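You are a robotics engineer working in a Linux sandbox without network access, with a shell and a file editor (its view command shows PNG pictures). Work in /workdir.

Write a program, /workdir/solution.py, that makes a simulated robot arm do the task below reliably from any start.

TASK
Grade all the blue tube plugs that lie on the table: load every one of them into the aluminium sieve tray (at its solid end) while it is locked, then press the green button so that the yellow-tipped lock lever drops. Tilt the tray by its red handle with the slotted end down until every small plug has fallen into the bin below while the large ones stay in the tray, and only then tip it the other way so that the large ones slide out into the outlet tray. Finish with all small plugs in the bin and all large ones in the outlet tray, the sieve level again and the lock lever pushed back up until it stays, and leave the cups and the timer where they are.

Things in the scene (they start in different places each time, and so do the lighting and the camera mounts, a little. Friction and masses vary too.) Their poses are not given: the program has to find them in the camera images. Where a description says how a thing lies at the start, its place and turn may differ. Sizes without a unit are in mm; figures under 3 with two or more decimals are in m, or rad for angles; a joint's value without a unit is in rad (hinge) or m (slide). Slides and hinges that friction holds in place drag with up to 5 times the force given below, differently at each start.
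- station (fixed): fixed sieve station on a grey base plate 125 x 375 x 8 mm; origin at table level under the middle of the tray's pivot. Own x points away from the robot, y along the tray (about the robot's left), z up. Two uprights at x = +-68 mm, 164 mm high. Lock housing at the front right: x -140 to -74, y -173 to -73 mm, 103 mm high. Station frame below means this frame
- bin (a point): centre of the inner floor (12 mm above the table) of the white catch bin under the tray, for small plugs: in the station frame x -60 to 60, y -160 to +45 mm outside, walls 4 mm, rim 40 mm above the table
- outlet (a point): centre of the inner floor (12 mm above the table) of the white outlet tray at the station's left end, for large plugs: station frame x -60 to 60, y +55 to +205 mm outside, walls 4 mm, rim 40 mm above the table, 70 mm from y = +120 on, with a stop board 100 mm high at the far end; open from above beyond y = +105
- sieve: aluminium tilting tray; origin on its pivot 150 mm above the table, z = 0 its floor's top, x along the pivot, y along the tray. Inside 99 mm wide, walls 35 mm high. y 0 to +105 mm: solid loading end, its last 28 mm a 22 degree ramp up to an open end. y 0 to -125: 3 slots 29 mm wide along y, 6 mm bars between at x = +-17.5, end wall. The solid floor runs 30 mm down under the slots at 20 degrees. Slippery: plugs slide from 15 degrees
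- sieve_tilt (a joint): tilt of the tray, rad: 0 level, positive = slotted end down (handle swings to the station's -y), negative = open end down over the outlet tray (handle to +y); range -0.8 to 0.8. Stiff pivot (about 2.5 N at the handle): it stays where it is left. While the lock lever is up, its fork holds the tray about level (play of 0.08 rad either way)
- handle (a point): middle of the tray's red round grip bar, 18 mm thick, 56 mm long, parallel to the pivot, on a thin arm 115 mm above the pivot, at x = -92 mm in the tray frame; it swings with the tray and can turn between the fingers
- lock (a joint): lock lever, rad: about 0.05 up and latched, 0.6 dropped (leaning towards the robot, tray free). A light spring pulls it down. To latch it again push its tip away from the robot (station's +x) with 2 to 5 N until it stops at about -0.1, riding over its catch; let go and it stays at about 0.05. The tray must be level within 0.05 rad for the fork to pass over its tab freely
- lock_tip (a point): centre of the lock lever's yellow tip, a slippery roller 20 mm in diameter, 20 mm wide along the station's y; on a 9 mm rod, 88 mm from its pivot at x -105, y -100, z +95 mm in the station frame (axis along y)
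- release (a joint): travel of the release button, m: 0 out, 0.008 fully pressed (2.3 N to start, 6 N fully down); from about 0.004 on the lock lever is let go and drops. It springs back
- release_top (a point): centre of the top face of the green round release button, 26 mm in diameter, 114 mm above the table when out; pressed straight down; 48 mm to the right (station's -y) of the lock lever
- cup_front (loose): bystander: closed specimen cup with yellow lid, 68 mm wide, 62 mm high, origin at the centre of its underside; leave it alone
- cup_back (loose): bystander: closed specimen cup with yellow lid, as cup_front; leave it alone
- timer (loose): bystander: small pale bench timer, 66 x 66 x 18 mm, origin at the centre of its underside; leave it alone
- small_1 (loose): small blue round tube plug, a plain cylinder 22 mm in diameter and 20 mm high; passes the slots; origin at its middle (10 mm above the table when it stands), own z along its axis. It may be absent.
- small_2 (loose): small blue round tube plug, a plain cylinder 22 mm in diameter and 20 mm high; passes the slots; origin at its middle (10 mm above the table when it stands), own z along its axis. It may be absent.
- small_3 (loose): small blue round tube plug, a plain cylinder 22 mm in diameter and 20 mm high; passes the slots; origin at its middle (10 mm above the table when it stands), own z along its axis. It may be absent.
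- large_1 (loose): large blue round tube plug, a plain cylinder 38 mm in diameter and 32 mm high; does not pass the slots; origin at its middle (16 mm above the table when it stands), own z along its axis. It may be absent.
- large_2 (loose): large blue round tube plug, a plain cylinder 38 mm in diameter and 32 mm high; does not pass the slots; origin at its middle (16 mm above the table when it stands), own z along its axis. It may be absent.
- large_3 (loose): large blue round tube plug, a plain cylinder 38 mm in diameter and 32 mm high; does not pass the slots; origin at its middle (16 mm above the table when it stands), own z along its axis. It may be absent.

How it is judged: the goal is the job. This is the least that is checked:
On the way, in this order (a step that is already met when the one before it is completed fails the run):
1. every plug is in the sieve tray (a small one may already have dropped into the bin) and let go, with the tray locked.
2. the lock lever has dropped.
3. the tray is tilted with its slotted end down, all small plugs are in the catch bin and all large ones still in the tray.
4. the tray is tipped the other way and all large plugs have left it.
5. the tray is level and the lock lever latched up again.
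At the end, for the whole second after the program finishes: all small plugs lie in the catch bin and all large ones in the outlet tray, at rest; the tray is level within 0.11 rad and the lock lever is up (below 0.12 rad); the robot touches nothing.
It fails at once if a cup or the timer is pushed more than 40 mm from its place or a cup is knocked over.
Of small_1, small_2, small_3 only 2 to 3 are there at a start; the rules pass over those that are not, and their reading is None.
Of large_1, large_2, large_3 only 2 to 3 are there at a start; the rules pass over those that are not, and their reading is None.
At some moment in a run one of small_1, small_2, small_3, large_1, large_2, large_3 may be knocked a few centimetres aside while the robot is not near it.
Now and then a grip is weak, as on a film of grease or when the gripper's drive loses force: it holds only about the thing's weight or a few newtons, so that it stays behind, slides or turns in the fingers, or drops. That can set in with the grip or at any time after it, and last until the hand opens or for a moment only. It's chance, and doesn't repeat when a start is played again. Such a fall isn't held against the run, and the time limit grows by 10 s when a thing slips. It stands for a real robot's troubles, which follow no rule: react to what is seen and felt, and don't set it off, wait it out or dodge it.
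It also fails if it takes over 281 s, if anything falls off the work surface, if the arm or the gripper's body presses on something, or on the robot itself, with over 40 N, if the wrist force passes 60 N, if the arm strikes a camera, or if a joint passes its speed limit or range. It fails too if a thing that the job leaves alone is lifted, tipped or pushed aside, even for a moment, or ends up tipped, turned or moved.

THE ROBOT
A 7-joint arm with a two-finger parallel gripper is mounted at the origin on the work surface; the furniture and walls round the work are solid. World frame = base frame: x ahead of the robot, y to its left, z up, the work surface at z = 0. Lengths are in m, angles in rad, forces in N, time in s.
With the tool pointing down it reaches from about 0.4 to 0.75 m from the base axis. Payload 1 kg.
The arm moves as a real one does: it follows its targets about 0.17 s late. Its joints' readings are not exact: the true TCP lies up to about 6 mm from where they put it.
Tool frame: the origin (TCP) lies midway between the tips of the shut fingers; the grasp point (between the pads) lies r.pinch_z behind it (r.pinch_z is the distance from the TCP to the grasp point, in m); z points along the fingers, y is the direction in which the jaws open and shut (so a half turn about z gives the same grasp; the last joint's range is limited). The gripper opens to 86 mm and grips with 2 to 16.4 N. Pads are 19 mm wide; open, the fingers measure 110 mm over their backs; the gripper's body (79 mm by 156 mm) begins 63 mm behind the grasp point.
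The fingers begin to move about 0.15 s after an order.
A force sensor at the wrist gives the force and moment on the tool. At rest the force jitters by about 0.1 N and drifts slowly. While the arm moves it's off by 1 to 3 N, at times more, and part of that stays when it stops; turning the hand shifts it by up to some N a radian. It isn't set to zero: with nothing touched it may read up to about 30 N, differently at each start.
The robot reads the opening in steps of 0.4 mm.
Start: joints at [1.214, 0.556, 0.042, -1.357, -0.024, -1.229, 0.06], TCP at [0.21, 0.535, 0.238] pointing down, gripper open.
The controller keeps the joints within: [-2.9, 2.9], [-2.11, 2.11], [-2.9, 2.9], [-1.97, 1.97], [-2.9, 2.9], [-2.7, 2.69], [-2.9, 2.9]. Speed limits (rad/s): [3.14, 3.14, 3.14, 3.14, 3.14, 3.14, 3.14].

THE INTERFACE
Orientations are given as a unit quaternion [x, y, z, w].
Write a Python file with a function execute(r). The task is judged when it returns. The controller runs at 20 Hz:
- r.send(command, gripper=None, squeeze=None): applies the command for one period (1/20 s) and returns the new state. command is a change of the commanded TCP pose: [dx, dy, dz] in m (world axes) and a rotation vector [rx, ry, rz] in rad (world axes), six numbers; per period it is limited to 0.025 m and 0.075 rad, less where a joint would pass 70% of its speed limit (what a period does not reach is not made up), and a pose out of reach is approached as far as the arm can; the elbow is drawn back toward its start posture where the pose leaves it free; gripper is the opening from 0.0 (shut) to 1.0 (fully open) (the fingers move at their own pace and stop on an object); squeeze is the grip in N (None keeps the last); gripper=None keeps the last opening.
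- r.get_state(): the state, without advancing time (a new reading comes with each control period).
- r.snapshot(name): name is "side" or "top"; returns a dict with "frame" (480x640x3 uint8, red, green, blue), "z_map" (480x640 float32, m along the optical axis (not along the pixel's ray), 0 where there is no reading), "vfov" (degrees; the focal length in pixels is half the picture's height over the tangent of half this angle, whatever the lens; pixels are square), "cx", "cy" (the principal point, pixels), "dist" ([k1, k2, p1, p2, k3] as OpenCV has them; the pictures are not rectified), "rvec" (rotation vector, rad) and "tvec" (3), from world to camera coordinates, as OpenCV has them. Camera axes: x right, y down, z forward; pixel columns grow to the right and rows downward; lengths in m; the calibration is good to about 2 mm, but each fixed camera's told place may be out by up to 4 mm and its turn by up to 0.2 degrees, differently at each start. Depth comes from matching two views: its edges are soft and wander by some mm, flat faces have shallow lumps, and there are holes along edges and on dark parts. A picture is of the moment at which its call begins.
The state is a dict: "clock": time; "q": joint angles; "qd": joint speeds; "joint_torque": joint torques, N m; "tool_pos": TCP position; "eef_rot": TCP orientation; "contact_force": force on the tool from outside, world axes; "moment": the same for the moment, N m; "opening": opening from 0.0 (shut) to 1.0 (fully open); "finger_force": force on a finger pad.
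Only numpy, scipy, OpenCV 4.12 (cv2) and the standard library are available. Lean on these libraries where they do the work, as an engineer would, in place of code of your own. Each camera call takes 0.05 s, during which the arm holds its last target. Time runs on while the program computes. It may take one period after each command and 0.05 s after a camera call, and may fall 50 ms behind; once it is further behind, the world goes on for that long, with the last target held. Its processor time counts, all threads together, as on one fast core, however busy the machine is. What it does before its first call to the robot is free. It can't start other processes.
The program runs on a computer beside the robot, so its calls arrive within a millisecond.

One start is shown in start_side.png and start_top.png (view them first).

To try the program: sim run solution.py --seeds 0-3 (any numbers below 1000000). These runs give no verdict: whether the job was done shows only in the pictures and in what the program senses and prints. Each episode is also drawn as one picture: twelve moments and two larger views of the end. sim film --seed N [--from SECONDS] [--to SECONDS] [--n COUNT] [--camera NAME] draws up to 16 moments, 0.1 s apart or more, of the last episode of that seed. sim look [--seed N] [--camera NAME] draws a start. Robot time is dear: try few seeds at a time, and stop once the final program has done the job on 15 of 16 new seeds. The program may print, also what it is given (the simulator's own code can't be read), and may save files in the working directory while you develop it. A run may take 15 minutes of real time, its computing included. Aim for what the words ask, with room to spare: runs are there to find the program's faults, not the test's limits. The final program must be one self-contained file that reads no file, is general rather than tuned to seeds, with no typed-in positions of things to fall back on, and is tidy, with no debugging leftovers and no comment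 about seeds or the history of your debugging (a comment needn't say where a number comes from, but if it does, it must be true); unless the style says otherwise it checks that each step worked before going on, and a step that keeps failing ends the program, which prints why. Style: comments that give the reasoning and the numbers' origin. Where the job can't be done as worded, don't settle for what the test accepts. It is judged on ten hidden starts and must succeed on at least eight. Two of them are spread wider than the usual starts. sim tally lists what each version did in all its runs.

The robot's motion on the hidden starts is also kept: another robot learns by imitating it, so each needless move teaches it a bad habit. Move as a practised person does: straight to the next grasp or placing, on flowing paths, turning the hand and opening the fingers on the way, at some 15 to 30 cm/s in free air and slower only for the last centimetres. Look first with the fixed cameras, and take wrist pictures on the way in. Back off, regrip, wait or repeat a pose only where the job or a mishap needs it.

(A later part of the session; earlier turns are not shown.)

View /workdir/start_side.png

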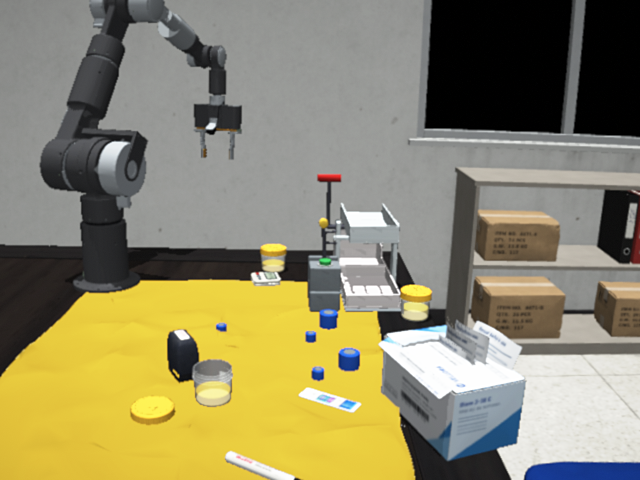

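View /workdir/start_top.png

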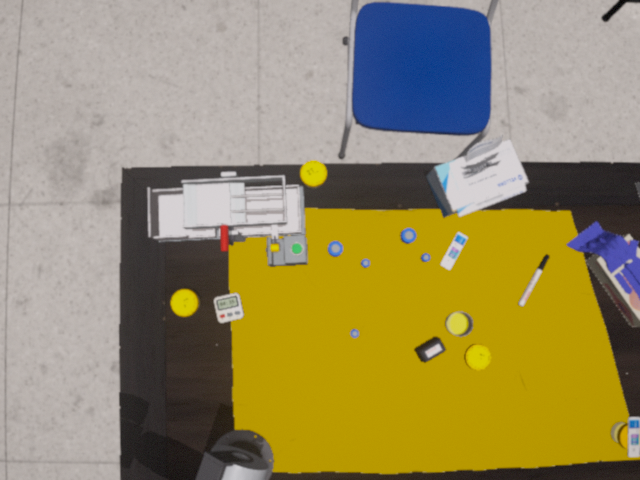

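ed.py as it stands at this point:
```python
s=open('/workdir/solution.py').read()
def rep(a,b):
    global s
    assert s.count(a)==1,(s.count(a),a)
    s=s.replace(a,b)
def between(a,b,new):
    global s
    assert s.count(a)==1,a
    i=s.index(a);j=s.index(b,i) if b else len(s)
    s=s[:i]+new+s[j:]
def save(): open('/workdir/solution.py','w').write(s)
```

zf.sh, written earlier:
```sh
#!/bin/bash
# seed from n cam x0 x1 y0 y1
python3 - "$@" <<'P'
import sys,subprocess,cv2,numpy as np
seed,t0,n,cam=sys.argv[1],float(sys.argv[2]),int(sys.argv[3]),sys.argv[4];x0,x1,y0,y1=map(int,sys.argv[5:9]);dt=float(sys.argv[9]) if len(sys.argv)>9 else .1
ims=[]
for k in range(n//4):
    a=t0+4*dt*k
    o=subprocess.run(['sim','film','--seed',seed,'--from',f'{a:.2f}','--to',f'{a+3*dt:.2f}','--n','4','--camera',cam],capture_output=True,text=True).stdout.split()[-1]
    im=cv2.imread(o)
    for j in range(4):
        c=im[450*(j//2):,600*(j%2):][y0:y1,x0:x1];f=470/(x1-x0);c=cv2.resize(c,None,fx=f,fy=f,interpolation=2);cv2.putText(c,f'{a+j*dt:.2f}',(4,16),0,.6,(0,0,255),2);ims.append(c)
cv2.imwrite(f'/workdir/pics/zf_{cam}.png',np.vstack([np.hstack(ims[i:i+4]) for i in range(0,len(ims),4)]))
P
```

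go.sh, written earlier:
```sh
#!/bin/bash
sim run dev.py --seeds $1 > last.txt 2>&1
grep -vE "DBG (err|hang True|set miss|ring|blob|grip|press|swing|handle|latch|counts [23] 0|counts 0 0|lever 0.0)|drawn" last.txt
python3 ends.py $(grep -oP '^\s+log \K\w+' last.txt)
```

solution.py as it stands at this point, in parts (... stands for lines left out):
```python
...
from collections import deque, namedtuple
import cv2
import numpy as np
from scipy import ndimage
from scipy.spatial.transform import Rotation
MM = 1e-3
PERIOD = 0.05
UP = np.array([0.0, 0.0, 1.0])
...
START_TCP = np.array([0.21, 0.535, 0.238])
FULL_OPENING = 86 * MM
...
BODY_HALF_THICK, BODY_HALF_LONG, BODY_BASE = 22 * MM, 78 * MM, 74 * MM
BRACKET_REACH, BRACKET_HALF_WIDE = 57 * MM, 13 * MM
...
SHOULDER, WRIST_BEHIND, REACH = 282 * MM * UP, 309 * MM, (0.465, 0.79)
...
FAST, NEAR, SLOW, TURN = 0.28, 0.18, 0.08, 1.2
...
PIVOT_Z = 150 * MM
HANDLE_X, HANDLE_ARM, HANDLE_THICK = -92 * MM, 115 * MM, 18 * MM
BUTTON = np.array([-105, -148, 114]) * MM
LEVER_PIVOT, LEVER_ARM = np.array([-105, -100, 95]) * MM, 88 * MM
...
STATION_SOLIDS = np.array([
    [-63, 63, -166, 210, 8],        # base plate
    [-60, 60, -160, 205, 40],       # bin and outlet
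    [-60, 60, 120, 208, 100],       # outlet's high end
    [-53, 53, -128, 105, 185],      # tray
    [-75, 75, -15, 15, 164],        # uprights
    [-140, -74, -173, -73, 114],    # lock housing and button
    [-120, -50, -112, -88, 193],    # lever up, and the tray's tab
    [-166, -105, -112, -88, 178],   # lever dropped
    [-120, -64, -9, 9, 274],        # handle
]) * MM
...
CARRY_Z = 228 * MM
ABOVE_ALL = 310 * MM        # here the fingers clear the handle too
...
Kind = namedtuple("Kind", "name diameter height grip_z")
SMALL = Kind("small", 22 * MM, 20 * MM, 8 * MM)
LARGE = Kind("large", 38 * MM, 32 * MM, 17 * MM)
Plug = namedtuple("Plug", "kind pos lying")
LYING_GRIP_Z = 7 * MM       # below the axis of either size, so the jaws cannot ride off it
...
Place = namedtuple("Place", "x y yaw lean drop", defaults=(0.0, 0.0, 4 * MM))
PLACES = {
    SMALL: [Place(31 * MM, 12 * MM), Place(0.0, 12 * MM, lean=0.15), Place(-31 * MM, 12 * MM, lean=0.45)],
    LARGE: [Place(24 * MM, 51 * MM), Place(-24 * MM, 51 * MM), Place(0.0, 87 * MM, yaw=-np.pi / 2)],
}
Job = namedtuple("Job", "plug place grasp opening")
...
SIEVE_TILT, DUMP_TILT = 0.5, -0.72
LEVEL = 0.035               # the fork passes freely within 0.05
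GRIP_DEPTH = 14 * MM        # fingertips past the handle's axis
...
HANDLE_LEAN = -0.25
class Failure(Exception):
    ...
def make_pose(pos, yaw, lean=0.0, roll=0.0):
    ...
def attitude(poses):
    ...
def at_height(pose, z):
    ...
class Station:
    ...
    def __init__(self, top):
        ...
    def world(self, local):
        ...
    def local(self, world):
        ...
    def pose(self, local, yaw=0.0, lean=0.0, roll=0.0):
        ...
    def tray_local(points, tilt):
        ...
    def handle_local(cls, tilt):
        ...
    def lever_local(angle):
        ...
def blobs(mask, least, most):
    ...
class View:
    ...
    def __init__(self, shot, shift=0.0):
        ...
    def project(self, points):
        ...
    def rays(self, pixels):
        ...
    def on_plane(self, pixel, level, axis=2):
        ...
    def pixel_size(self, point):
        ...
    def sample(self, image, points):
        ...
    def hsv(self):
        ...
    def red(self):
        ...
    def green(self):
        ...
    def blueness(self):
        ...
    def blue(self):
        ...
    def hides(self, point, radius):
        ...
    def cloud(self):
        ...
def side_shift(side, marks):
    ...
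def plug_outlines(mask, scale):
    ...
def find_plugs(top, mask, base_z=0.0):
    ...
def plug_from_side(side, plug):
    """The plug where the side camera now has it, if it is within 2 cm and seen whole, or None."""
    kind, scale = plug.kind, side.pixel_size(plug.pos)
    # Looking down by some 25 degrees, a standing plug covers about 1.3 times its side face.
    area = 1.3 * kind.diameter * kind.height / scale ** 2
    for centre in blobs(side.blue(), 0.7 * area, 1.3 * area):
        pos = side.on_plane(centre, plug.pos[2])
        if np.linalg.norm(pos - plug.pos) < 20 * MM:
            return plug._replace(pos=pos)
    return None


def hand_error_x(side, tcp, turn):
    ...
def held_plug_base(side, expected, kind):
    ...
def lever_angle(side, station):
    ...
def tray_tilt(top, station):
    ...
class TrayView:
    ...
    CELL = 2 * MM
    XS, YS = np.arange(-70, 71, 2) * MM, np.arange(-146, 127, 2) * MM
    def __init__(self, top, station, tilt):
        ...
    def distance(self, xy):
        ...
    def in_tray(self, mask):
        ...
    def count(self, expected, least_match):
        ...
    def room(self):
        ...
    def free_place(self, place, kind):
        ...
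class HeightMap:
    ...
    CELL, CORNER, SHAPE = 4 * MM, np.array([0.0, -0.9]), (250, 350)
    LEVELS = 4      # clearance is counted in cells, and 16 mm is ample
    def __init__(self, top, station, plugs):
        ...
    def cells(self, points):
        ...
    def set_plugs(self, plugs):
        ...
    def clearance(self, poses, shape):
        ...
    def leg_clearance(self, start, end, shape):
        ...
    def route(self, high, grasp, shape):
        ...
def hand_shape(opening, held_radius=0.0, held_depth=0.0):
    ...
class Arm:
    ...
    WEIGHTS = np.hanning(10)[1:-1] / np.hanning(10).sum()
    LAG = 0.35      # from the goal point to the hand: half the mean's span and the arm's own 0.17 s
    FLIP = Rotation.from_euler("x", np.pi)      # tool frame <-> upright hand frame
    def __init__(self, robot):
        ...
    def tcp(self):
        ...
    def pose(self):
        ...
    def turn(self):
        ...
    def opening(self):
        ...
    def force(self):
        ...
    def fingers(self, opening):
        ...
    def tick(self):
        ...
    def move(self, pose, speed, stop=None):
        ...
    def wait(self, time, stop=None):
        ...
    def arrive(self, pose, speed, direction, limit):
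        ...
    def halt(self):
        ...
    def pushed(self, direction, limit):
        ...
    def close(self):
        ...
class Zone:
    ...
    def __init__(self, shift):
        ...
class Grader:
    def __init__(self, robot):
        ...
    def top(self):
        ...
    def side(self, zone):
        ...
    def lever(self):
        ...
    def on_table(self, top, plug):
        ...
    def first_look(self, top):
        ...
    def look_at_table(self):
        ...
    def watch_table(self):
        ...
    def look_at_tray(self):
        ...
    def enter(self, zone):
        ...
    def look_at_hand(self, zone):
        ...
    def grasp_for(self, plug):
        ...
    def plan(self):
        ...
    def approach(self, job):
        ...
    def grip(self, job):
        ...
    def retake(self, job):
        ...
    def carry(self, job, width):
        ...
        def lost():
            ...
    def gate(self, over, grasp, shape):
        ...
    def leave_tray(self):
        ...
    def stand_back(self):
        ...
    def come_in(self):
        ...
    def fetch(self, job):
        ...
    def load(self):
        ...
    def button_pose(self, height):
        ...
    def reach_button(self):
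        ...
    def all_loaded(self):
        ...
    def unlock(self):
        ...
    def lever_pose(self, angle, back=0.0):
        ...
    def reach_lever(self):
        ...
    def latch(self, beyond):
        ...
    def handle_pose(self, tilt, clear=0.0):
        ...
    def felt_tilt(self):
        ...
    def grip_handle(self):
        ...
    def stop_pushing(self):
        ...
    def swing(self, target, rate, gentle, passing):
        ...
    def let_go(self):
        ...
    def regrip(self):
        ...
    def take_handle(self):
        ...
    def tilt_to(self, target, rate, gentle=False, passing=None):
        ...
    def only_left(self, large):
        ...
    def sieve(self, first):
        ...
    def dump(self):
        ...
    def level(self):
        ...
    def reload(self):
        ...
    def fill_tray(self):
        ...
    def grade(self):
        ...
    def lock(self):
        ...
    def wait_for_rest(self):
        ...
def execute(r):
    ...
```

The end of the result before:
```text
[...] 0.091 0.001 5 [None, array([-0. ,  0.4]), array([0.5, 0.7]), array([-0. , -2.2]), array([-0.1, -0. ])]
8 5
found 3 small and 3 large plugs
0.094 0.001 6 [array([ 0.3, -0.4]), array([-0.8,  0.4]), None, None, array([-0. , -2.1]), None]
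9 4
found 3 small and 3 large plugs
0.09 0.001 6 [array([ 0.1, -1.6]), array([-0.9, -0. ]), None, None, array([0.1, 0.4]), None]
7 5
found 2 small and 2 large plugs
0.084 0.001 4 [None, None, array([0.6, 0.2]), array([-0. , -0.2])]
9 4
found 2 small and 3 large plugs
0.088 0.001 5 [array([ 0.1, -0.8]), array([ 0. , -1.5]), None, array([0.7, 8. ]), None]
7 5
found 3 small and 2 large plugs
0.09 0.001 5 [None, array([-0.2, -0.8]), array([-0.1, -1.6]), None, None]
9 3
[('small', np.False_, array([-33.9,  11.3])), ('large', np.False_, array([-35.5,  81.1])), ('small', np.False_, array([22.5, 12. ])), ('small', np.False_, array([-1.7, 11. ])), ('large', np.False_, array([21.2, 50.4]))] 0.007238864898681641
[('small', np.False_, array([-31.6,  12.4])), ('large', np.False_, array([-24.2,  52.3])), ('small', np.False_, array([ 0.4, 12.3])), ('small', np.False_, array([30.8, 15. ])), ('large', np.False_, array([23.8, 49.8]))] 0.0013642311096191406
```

```bash
cd /workdir; python3 - <<'E'
import pickle,numpy as np,cv2,solution as S
class R:
    def __init__(s,d):s.d=d
    def get_state(s):return s.d['state']
    def snapshot(s,n):return s.d[n][0]
for i in range(8):
    g=S.Grader(R(pickle.load(open(f'data/s{i}.pkl','rb'))));V=g.side(g.at_table);n,l,st,c=cv2.connectedComponentsWithStats(V.blue());o=[]
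    for p in g.plugs:
        j=np.argmin(np.linalg.norm(c-V.project(p.pos)[0],axis=1));o.append((p.kind.name[0],round(float(st[j,4]*V.pixel_size(p.pos)**2/p.kind.diameter/p.kind.height),2),((V.on_plane(c[j],p.pos[2])-p.pos)[:2]*1e3).round(1).tolist()))
    print(o)
E
```

```text
found 2 small and 3 large plugs
[('l', 0.97, [1.1, -0.0]), ('l', 0.98, [-0.0, 0.6]), ('l', 1.01, [0.4, -2.6]), ('s', 0.82, [-0.1, -0.2]), ('s', 0.69, [-0.1, 5.0])]
found 2 small and 2 large plugs
[('l', 1.04, [-0.8, -0.8]), ('l', 0.96, [-0.9, 0.7]), ('s', 0.92, [0.8, -0.4]), ('s', 0.86, [1.2, 0.4])]
found 2 small and 3 large plugs
[('s', 0.73, [-0.0, -0.5]), ('s', 0.91, [-0.0, 0.4]), ('l', 0.92, [0.5, 0.7]), ('l', 1.0, [-0.0, -2.2]), ('l', 1.0, [-0.1, -0.0])]
found 3 small and 3 large plugs
[('l', 1.02, [0.3, -0.4]), ('l', 0.93, [-0.8, 0.4]), ('s', 0.75, [-0.0, 0.4]), ('s', 0.8, [0.1, 0.9]), ('l', 0.94, [-0.0, -2.1]), ('s', 0.81, [-0.5, -0.5])]
found 3 small and 3 large plugs
[('l', 0.93, [0.1, -1.6]), ('l', 0.92, [-0.9, -0.0]), ('s', 0.66, [0.6, 0.1]), ('s', 0.8, [-0.7, 0.0]), ('l', 0.91, [0.1, 0.4]), ('s', 0.85, [0.4, -0.6])]
found 2 small and 2 large plugs
[('s', 0.81, [-0.4, -2.4]), ('s', 0.77, [-0.2, 2.1]), ('l', 0.98, [0.6, 0.2]), ('l', 0.96, [-0.0, -0.2])]
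found 2 small and 3 large plugs
[('l', 1.0, [0.1, -0.8]), ('l', 1.01, [0.0, -1.5]), ('s', 0.84, [-0.2, 1.0]), ('l', 1.18, [0.7, 8.0]), ('s', 3.65, [-12.0, -45.6])]
found 3 small and 2 large plugs
[('s', 0.73, [0.4, 0.2]), ('l', 0.94, [-0.2, -0.8]), ('l', 0.97, [-0.1, -1.6]), ('s', 0.58, [-0.3, 4.3]), ('s', 0.78, [0.0, 0.0])]
```

```bash
cd /workdir; python3 - <<'E'
from ed import *
between("    # Looking down by some 25","        pos = side.on_plane(centre, plug.pos[2])",'''    # Its blue covers 0.6 to 1.05 times its side face; more means it overlaps another plug.
    area = kind.diameter * kind.height / scale ** 2
    for centre in blobs(side.blue(), 0.55 * area, 1.15 * area):
''')
save()
E
./go.sh 1,7-11
```

View /workdir/pics/ends.png

```text
seed 1: ran (70.01 s, 0.06 s of it while the program computed)
  peaks (forces smoothed over 0.04 s; joint_speed as a share of its limit): {'wrist_N': 12.35, 'joint_speed': 0.37}
  printed:
    found 2 small and 2 large plugs
    DBG hang False [ -0.  -0. -17.] True
    DBG loaded 2 2 0.0025000000000007794
    a plug has bounced out onto the table
    DBG hang False [-0. -0. -8.] True
    DBG level -0.014999999999999236
    DBG rest [np.int64(0), np.int64(0)]
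    done
    log 877fd5
seed 7: ran (55.21 s, 0.06 s of it while the program computed)
  peaks (forces smoothed over 0.04 s; joint_speed as a share of its limit): {'wrist_N': 24.45, 'joint_speed': 0.4}
  printed:
    found 3 small and 2 large plugs
    DBG loaded 2 3 -0.002499999999999225
    DBG level -0.002499999999999225
    DBG rest [np.int64(12), np.int64(0)]
    DBG rest [np.int64(0), np.int64(0)]
    done
    log 13a246
seed 8: ran (63.05 s)
  peaks (forces smoothed over 0.04 s; joint_speed as a share of its limit): {'wrist_N': 17.75, 'joint_speed': 0.41}
  printed:
    found 2 small and 2 large plugs
    DBG loaded 2 2 7.771561172376096e-16
    a plug has bounced out onto the table
    DBG hang False [-0. -0. -7.] True
    DBG level -0.03249999999999925
    DBG rest [np.int64(0), np.int64(0)]
    done
    log 6bc64c
seed 9: ran (63.35 s)
  peaks (forces smoothed over 0.04 s; joint_speed as a share of its limit): {'wrist_N': 23.72, 'joint_speed': 0.51}
  printed:
    found 3 small and 3 large plugs
    the small plug has slipped from the fingers DBG 19.0 [-0.081 -0.388  0.028]
    DBG retake [ 0.5 -1.7]
    DBG loaded 3 3 -0.0074999999999992295
    DBG level -0.0074999999999992295
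    DBG rest [np.int64(0), np.int64(0)]
    done
    log b2e896
seed 10: ran (47.71 s, 0.06 s of it while the program computed)
  peaks (forces smoothed over 0.04 s; joint_speed as a share of its limit): {'wrist_N': 25.19, 'joint_speed': 0.37}
  printed:
    found 2 small and 2 large plugs
    DBG loaded 2 2 0.0025000000000007794
    DBG level -0.0074999999999992295
    DBG rest [np.int64(0), np.int64(0)]
    done
    log 1cfedf
seed 11: ran (49.05 s)
  peaks (forces smoothed over 0.04 s; joint_speed as a share of its limit): {'wrist_N': 23.48, 'joint_speed': 0.43}
  printed:
    found 2 small and 2 large plugs
    the small plug has slipped from the fingers DBG 5.5 [-0.057 -0.27   0.03 ]
    DBG retake [-1.2  5. ]
    DBG loaded 2 2 -0.0074999999999992295
    DBG level -0.002499999999999225
    DBG rest [np.int64(0), np.int64(0)]
    done
    log 35ec04
6 run
```

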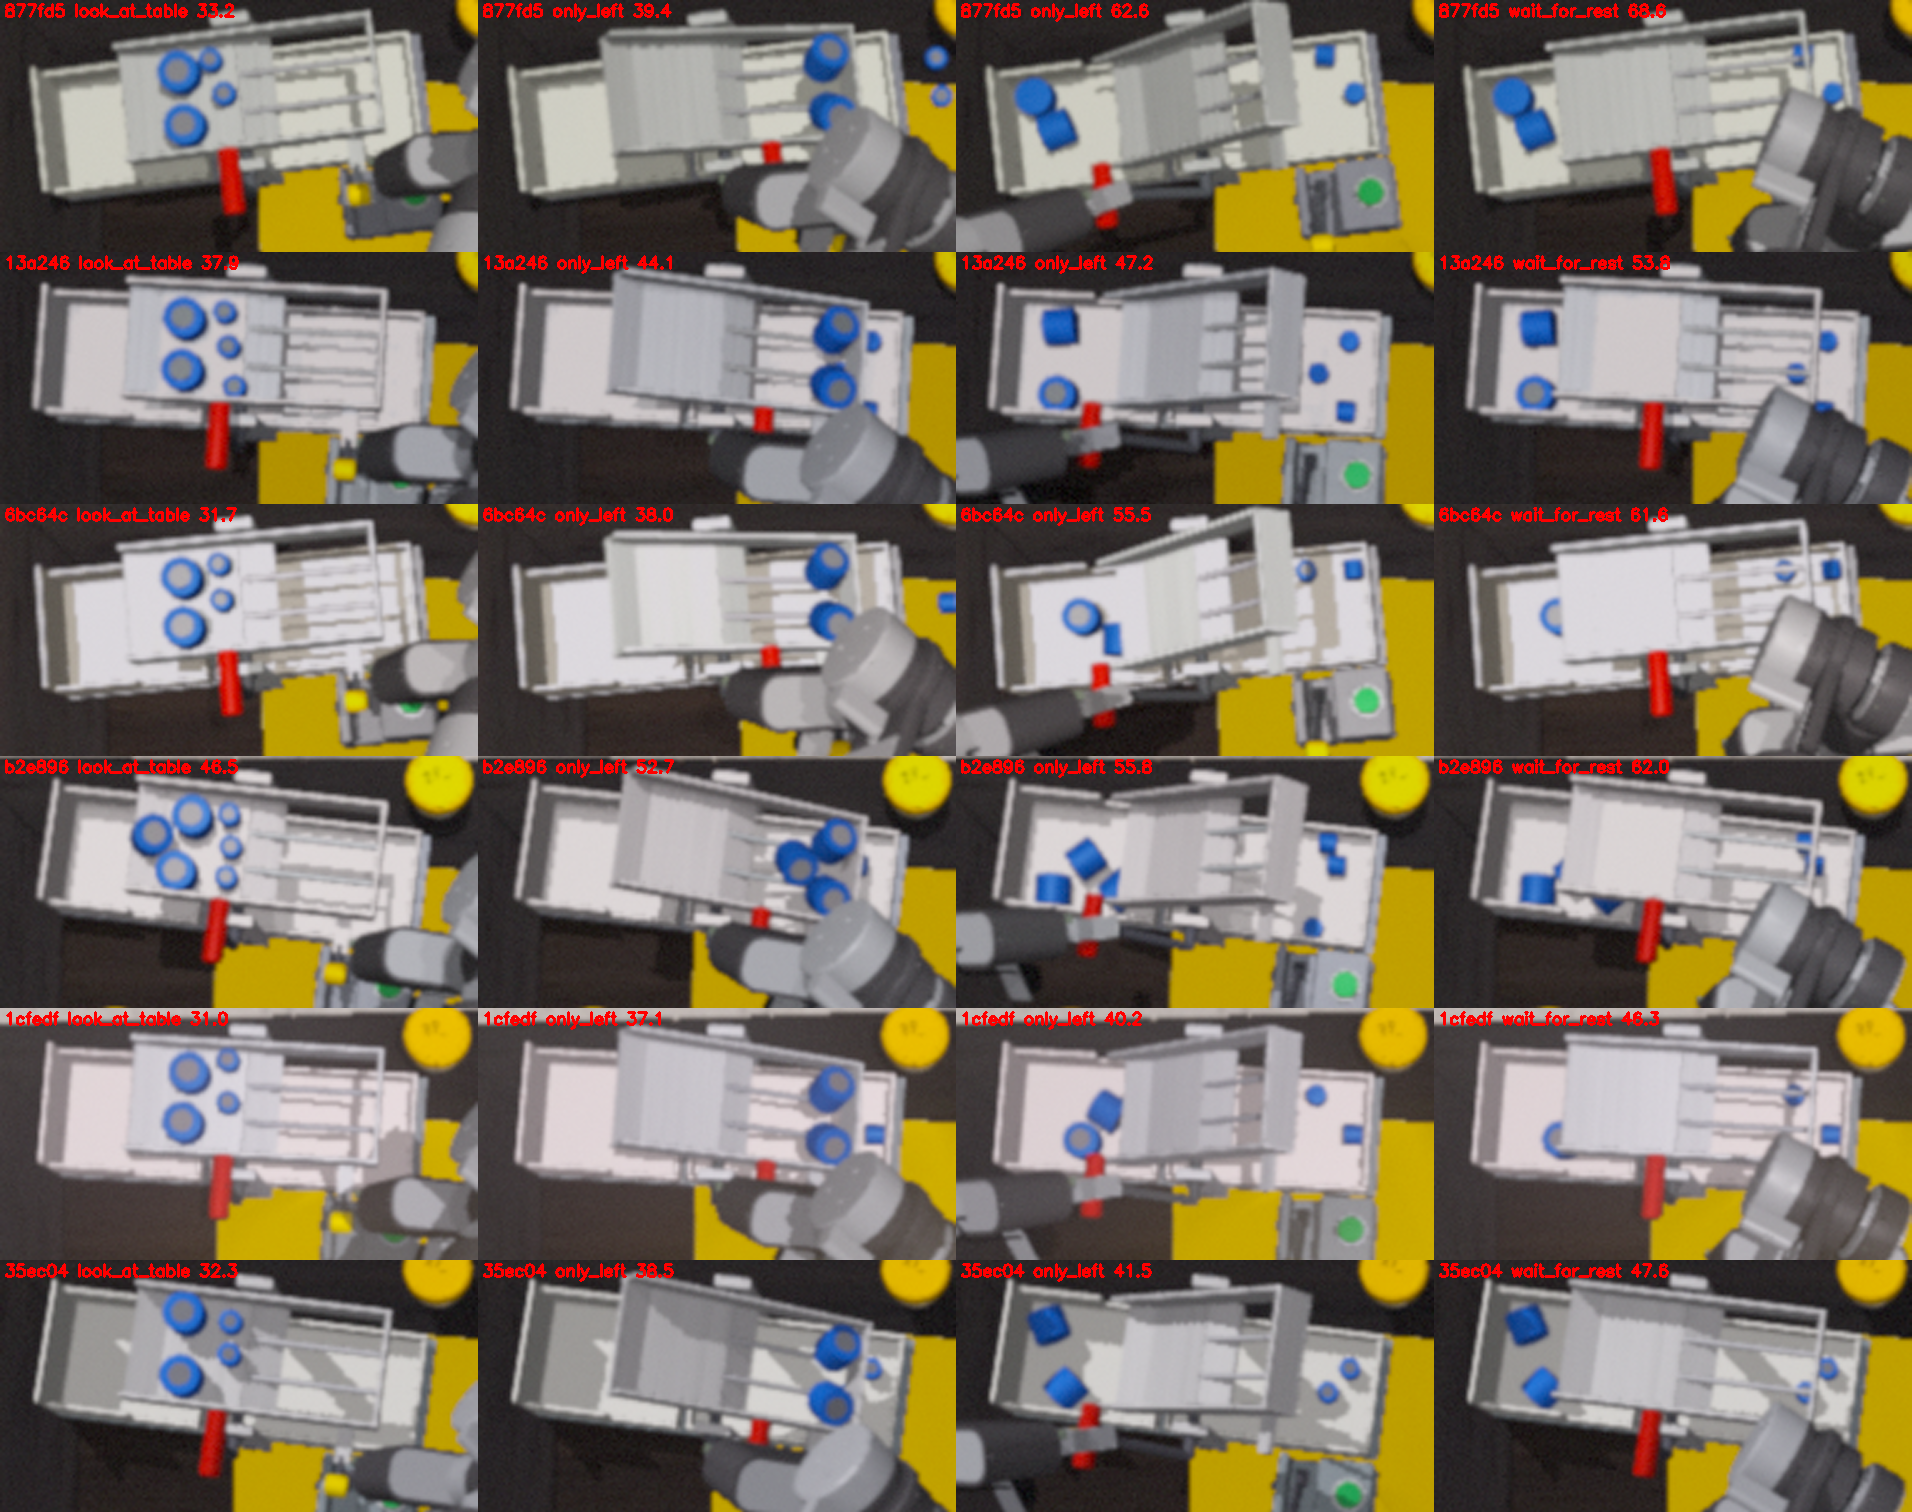

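```bash
cd /workdir; cat > v10.py <<'E'
import sys,numpy as np,solution as S,ld
for h in sys.argv[1:]:
    log,pics=ld.load(h);st=S.Station(S.View(pics[0][2]));t1=[p for p in pics if p[3]=='only_left'][0][1]['clock'];o=[]
    for c,g,s in log:
        if t1-3<s['clock']<t1:
            turn=S.Rotation.from_quat(s['eef_rot'])*S.Arm.FLIP;_,y,z=st.local(s['tool_pos']+turn.apply([0,0,.014]));o.append(np.arctan2(-y,z-.15))
    o=np.array(o);o+=.49-o[-1];print(h,round(st.yaw,2),np.round(o[8::3],2).tolist())
E
python3 v10.py 877fd5 6bc64c 13a246 b2e896 1cfedf 35ec04 ddc8ca; grep -E "^seed.*ran|swing" last.txt | cut -c1-60; ./zf.sh 8 36.1 12 side 290 410 175 305
```

View /workdir/pics/zf_side.png

```text
877fd5 0.11 [0.01, 0.01, 0.02, 0.08, 0.16, 0.22, 0.24, 0.27, 0.29, 0.31, 0.35, 0.37, 0.4, 0.44, 0.47, 0.48, 0.49]
6bc64c 0.08 [0.0, 0.0, 0.01, 0.05, 0.13, 0.19, 0.23, 0.26, 0.28, 0.31, 0.34, 0.37, 0.39, 0.43, 0.46, 0.48, 0.49]
13a246 -0.06 [0.0, 0.0, 0.0, 0.02, 0.11, 0.17, 0.22, 0.26, 0.28, 0.31, 0.34, 0.37, 0.4, 0.43, 0.46, 0.48, 0.49]
b2e896 -0.11 [0.0, 0.0, 0.0, 0.07, 0.14, 0.2, 0.23, 0.26, 0.28, 0.31, 0.35, 0.38, 0.4, 0.44, 0.47, 0.48, 0.49]
1cfedf -0.09 [-0.01, -0.01, -0.0, 0.01, 0.09, 0.16, 0.2, 0.22, 0.25, 0.27, 0.29, 0.32, 0.34, 0.37, 0.43, 0.48, 0.49]
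35ec04 -0.11 [-0.0, -0.0, -0.0, 0.02, 0.11, 0.18, 0.23, 0.26, 0.28, 0.31, 0.34, 0.37, 0.39, 0.43, 0.46, 0.48, 0.49]
ddc8ca -0.03 [-0.01, -0.0, -0.0, 0.05, 0.13, 0.2, 0.24, 0.26, 0.29, 0.31, 0.33, 0.37, 0.39, 0.43, 0.47, 0.48, 0.49]
seed 1: ran (70.01 s, 0.06 s of it while the program compute
    DBG swing 39.06 0.5 0.478 0.004
    DBG swing 40.91 0.0 0.022 -0.075
    DBG swing 58.96 0.65 0.629 -0.004
    DBG swing 62.21 -0.72 -0.701 0.004
    DBG swing 64.11 0.0 -0.025 0.074
seed 7: ran (55.21 s, 0.06 s of it while the program compute
    DBG swing 43.76 0.5 0.477 0.065
    DBG swing 46.81 -0.72 -0.696 -0.061
    DBG swing 48.76 0.0 -0.022 0.092
seed 8: ran (63.05 s)
    DBG swing 37.6 0.5 0.476 0.051
    DBG swing 39.45 0.0 0.018 -0.094
    DBG swing 51.75 0.65 0.639 0.029
    DBG swing 55.15 -0.72 -0.697 -0.09
    DBG swing 57.15 0.0 -0.018 0.059
seed 9: ran (63.35 s)
    DBG swing 52.35 0.5 0.48 0.069
    DBG swing 55.4 -0.72 -0.71 -0.046
    DBG swing 57.4 0.0 -0.02 0.095
seed 10: ran (47.71 s, 0.06 s of it while the program comput
    DBG swing 36.76 0.5 0.478 0.068
    DBG swing 39.81 -0.72 -0.706 -0.056
    DBG swing 41.81 0.0 -0.019 0.072
seed 11: ran (49.05 s)
    DBG swing 38.1 0.5 0.475 0.065
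    DBG swing 41.15 -0.72 -0.7 -0.056
    DBG swing 43.1 0.0 -0.022 0.085
```

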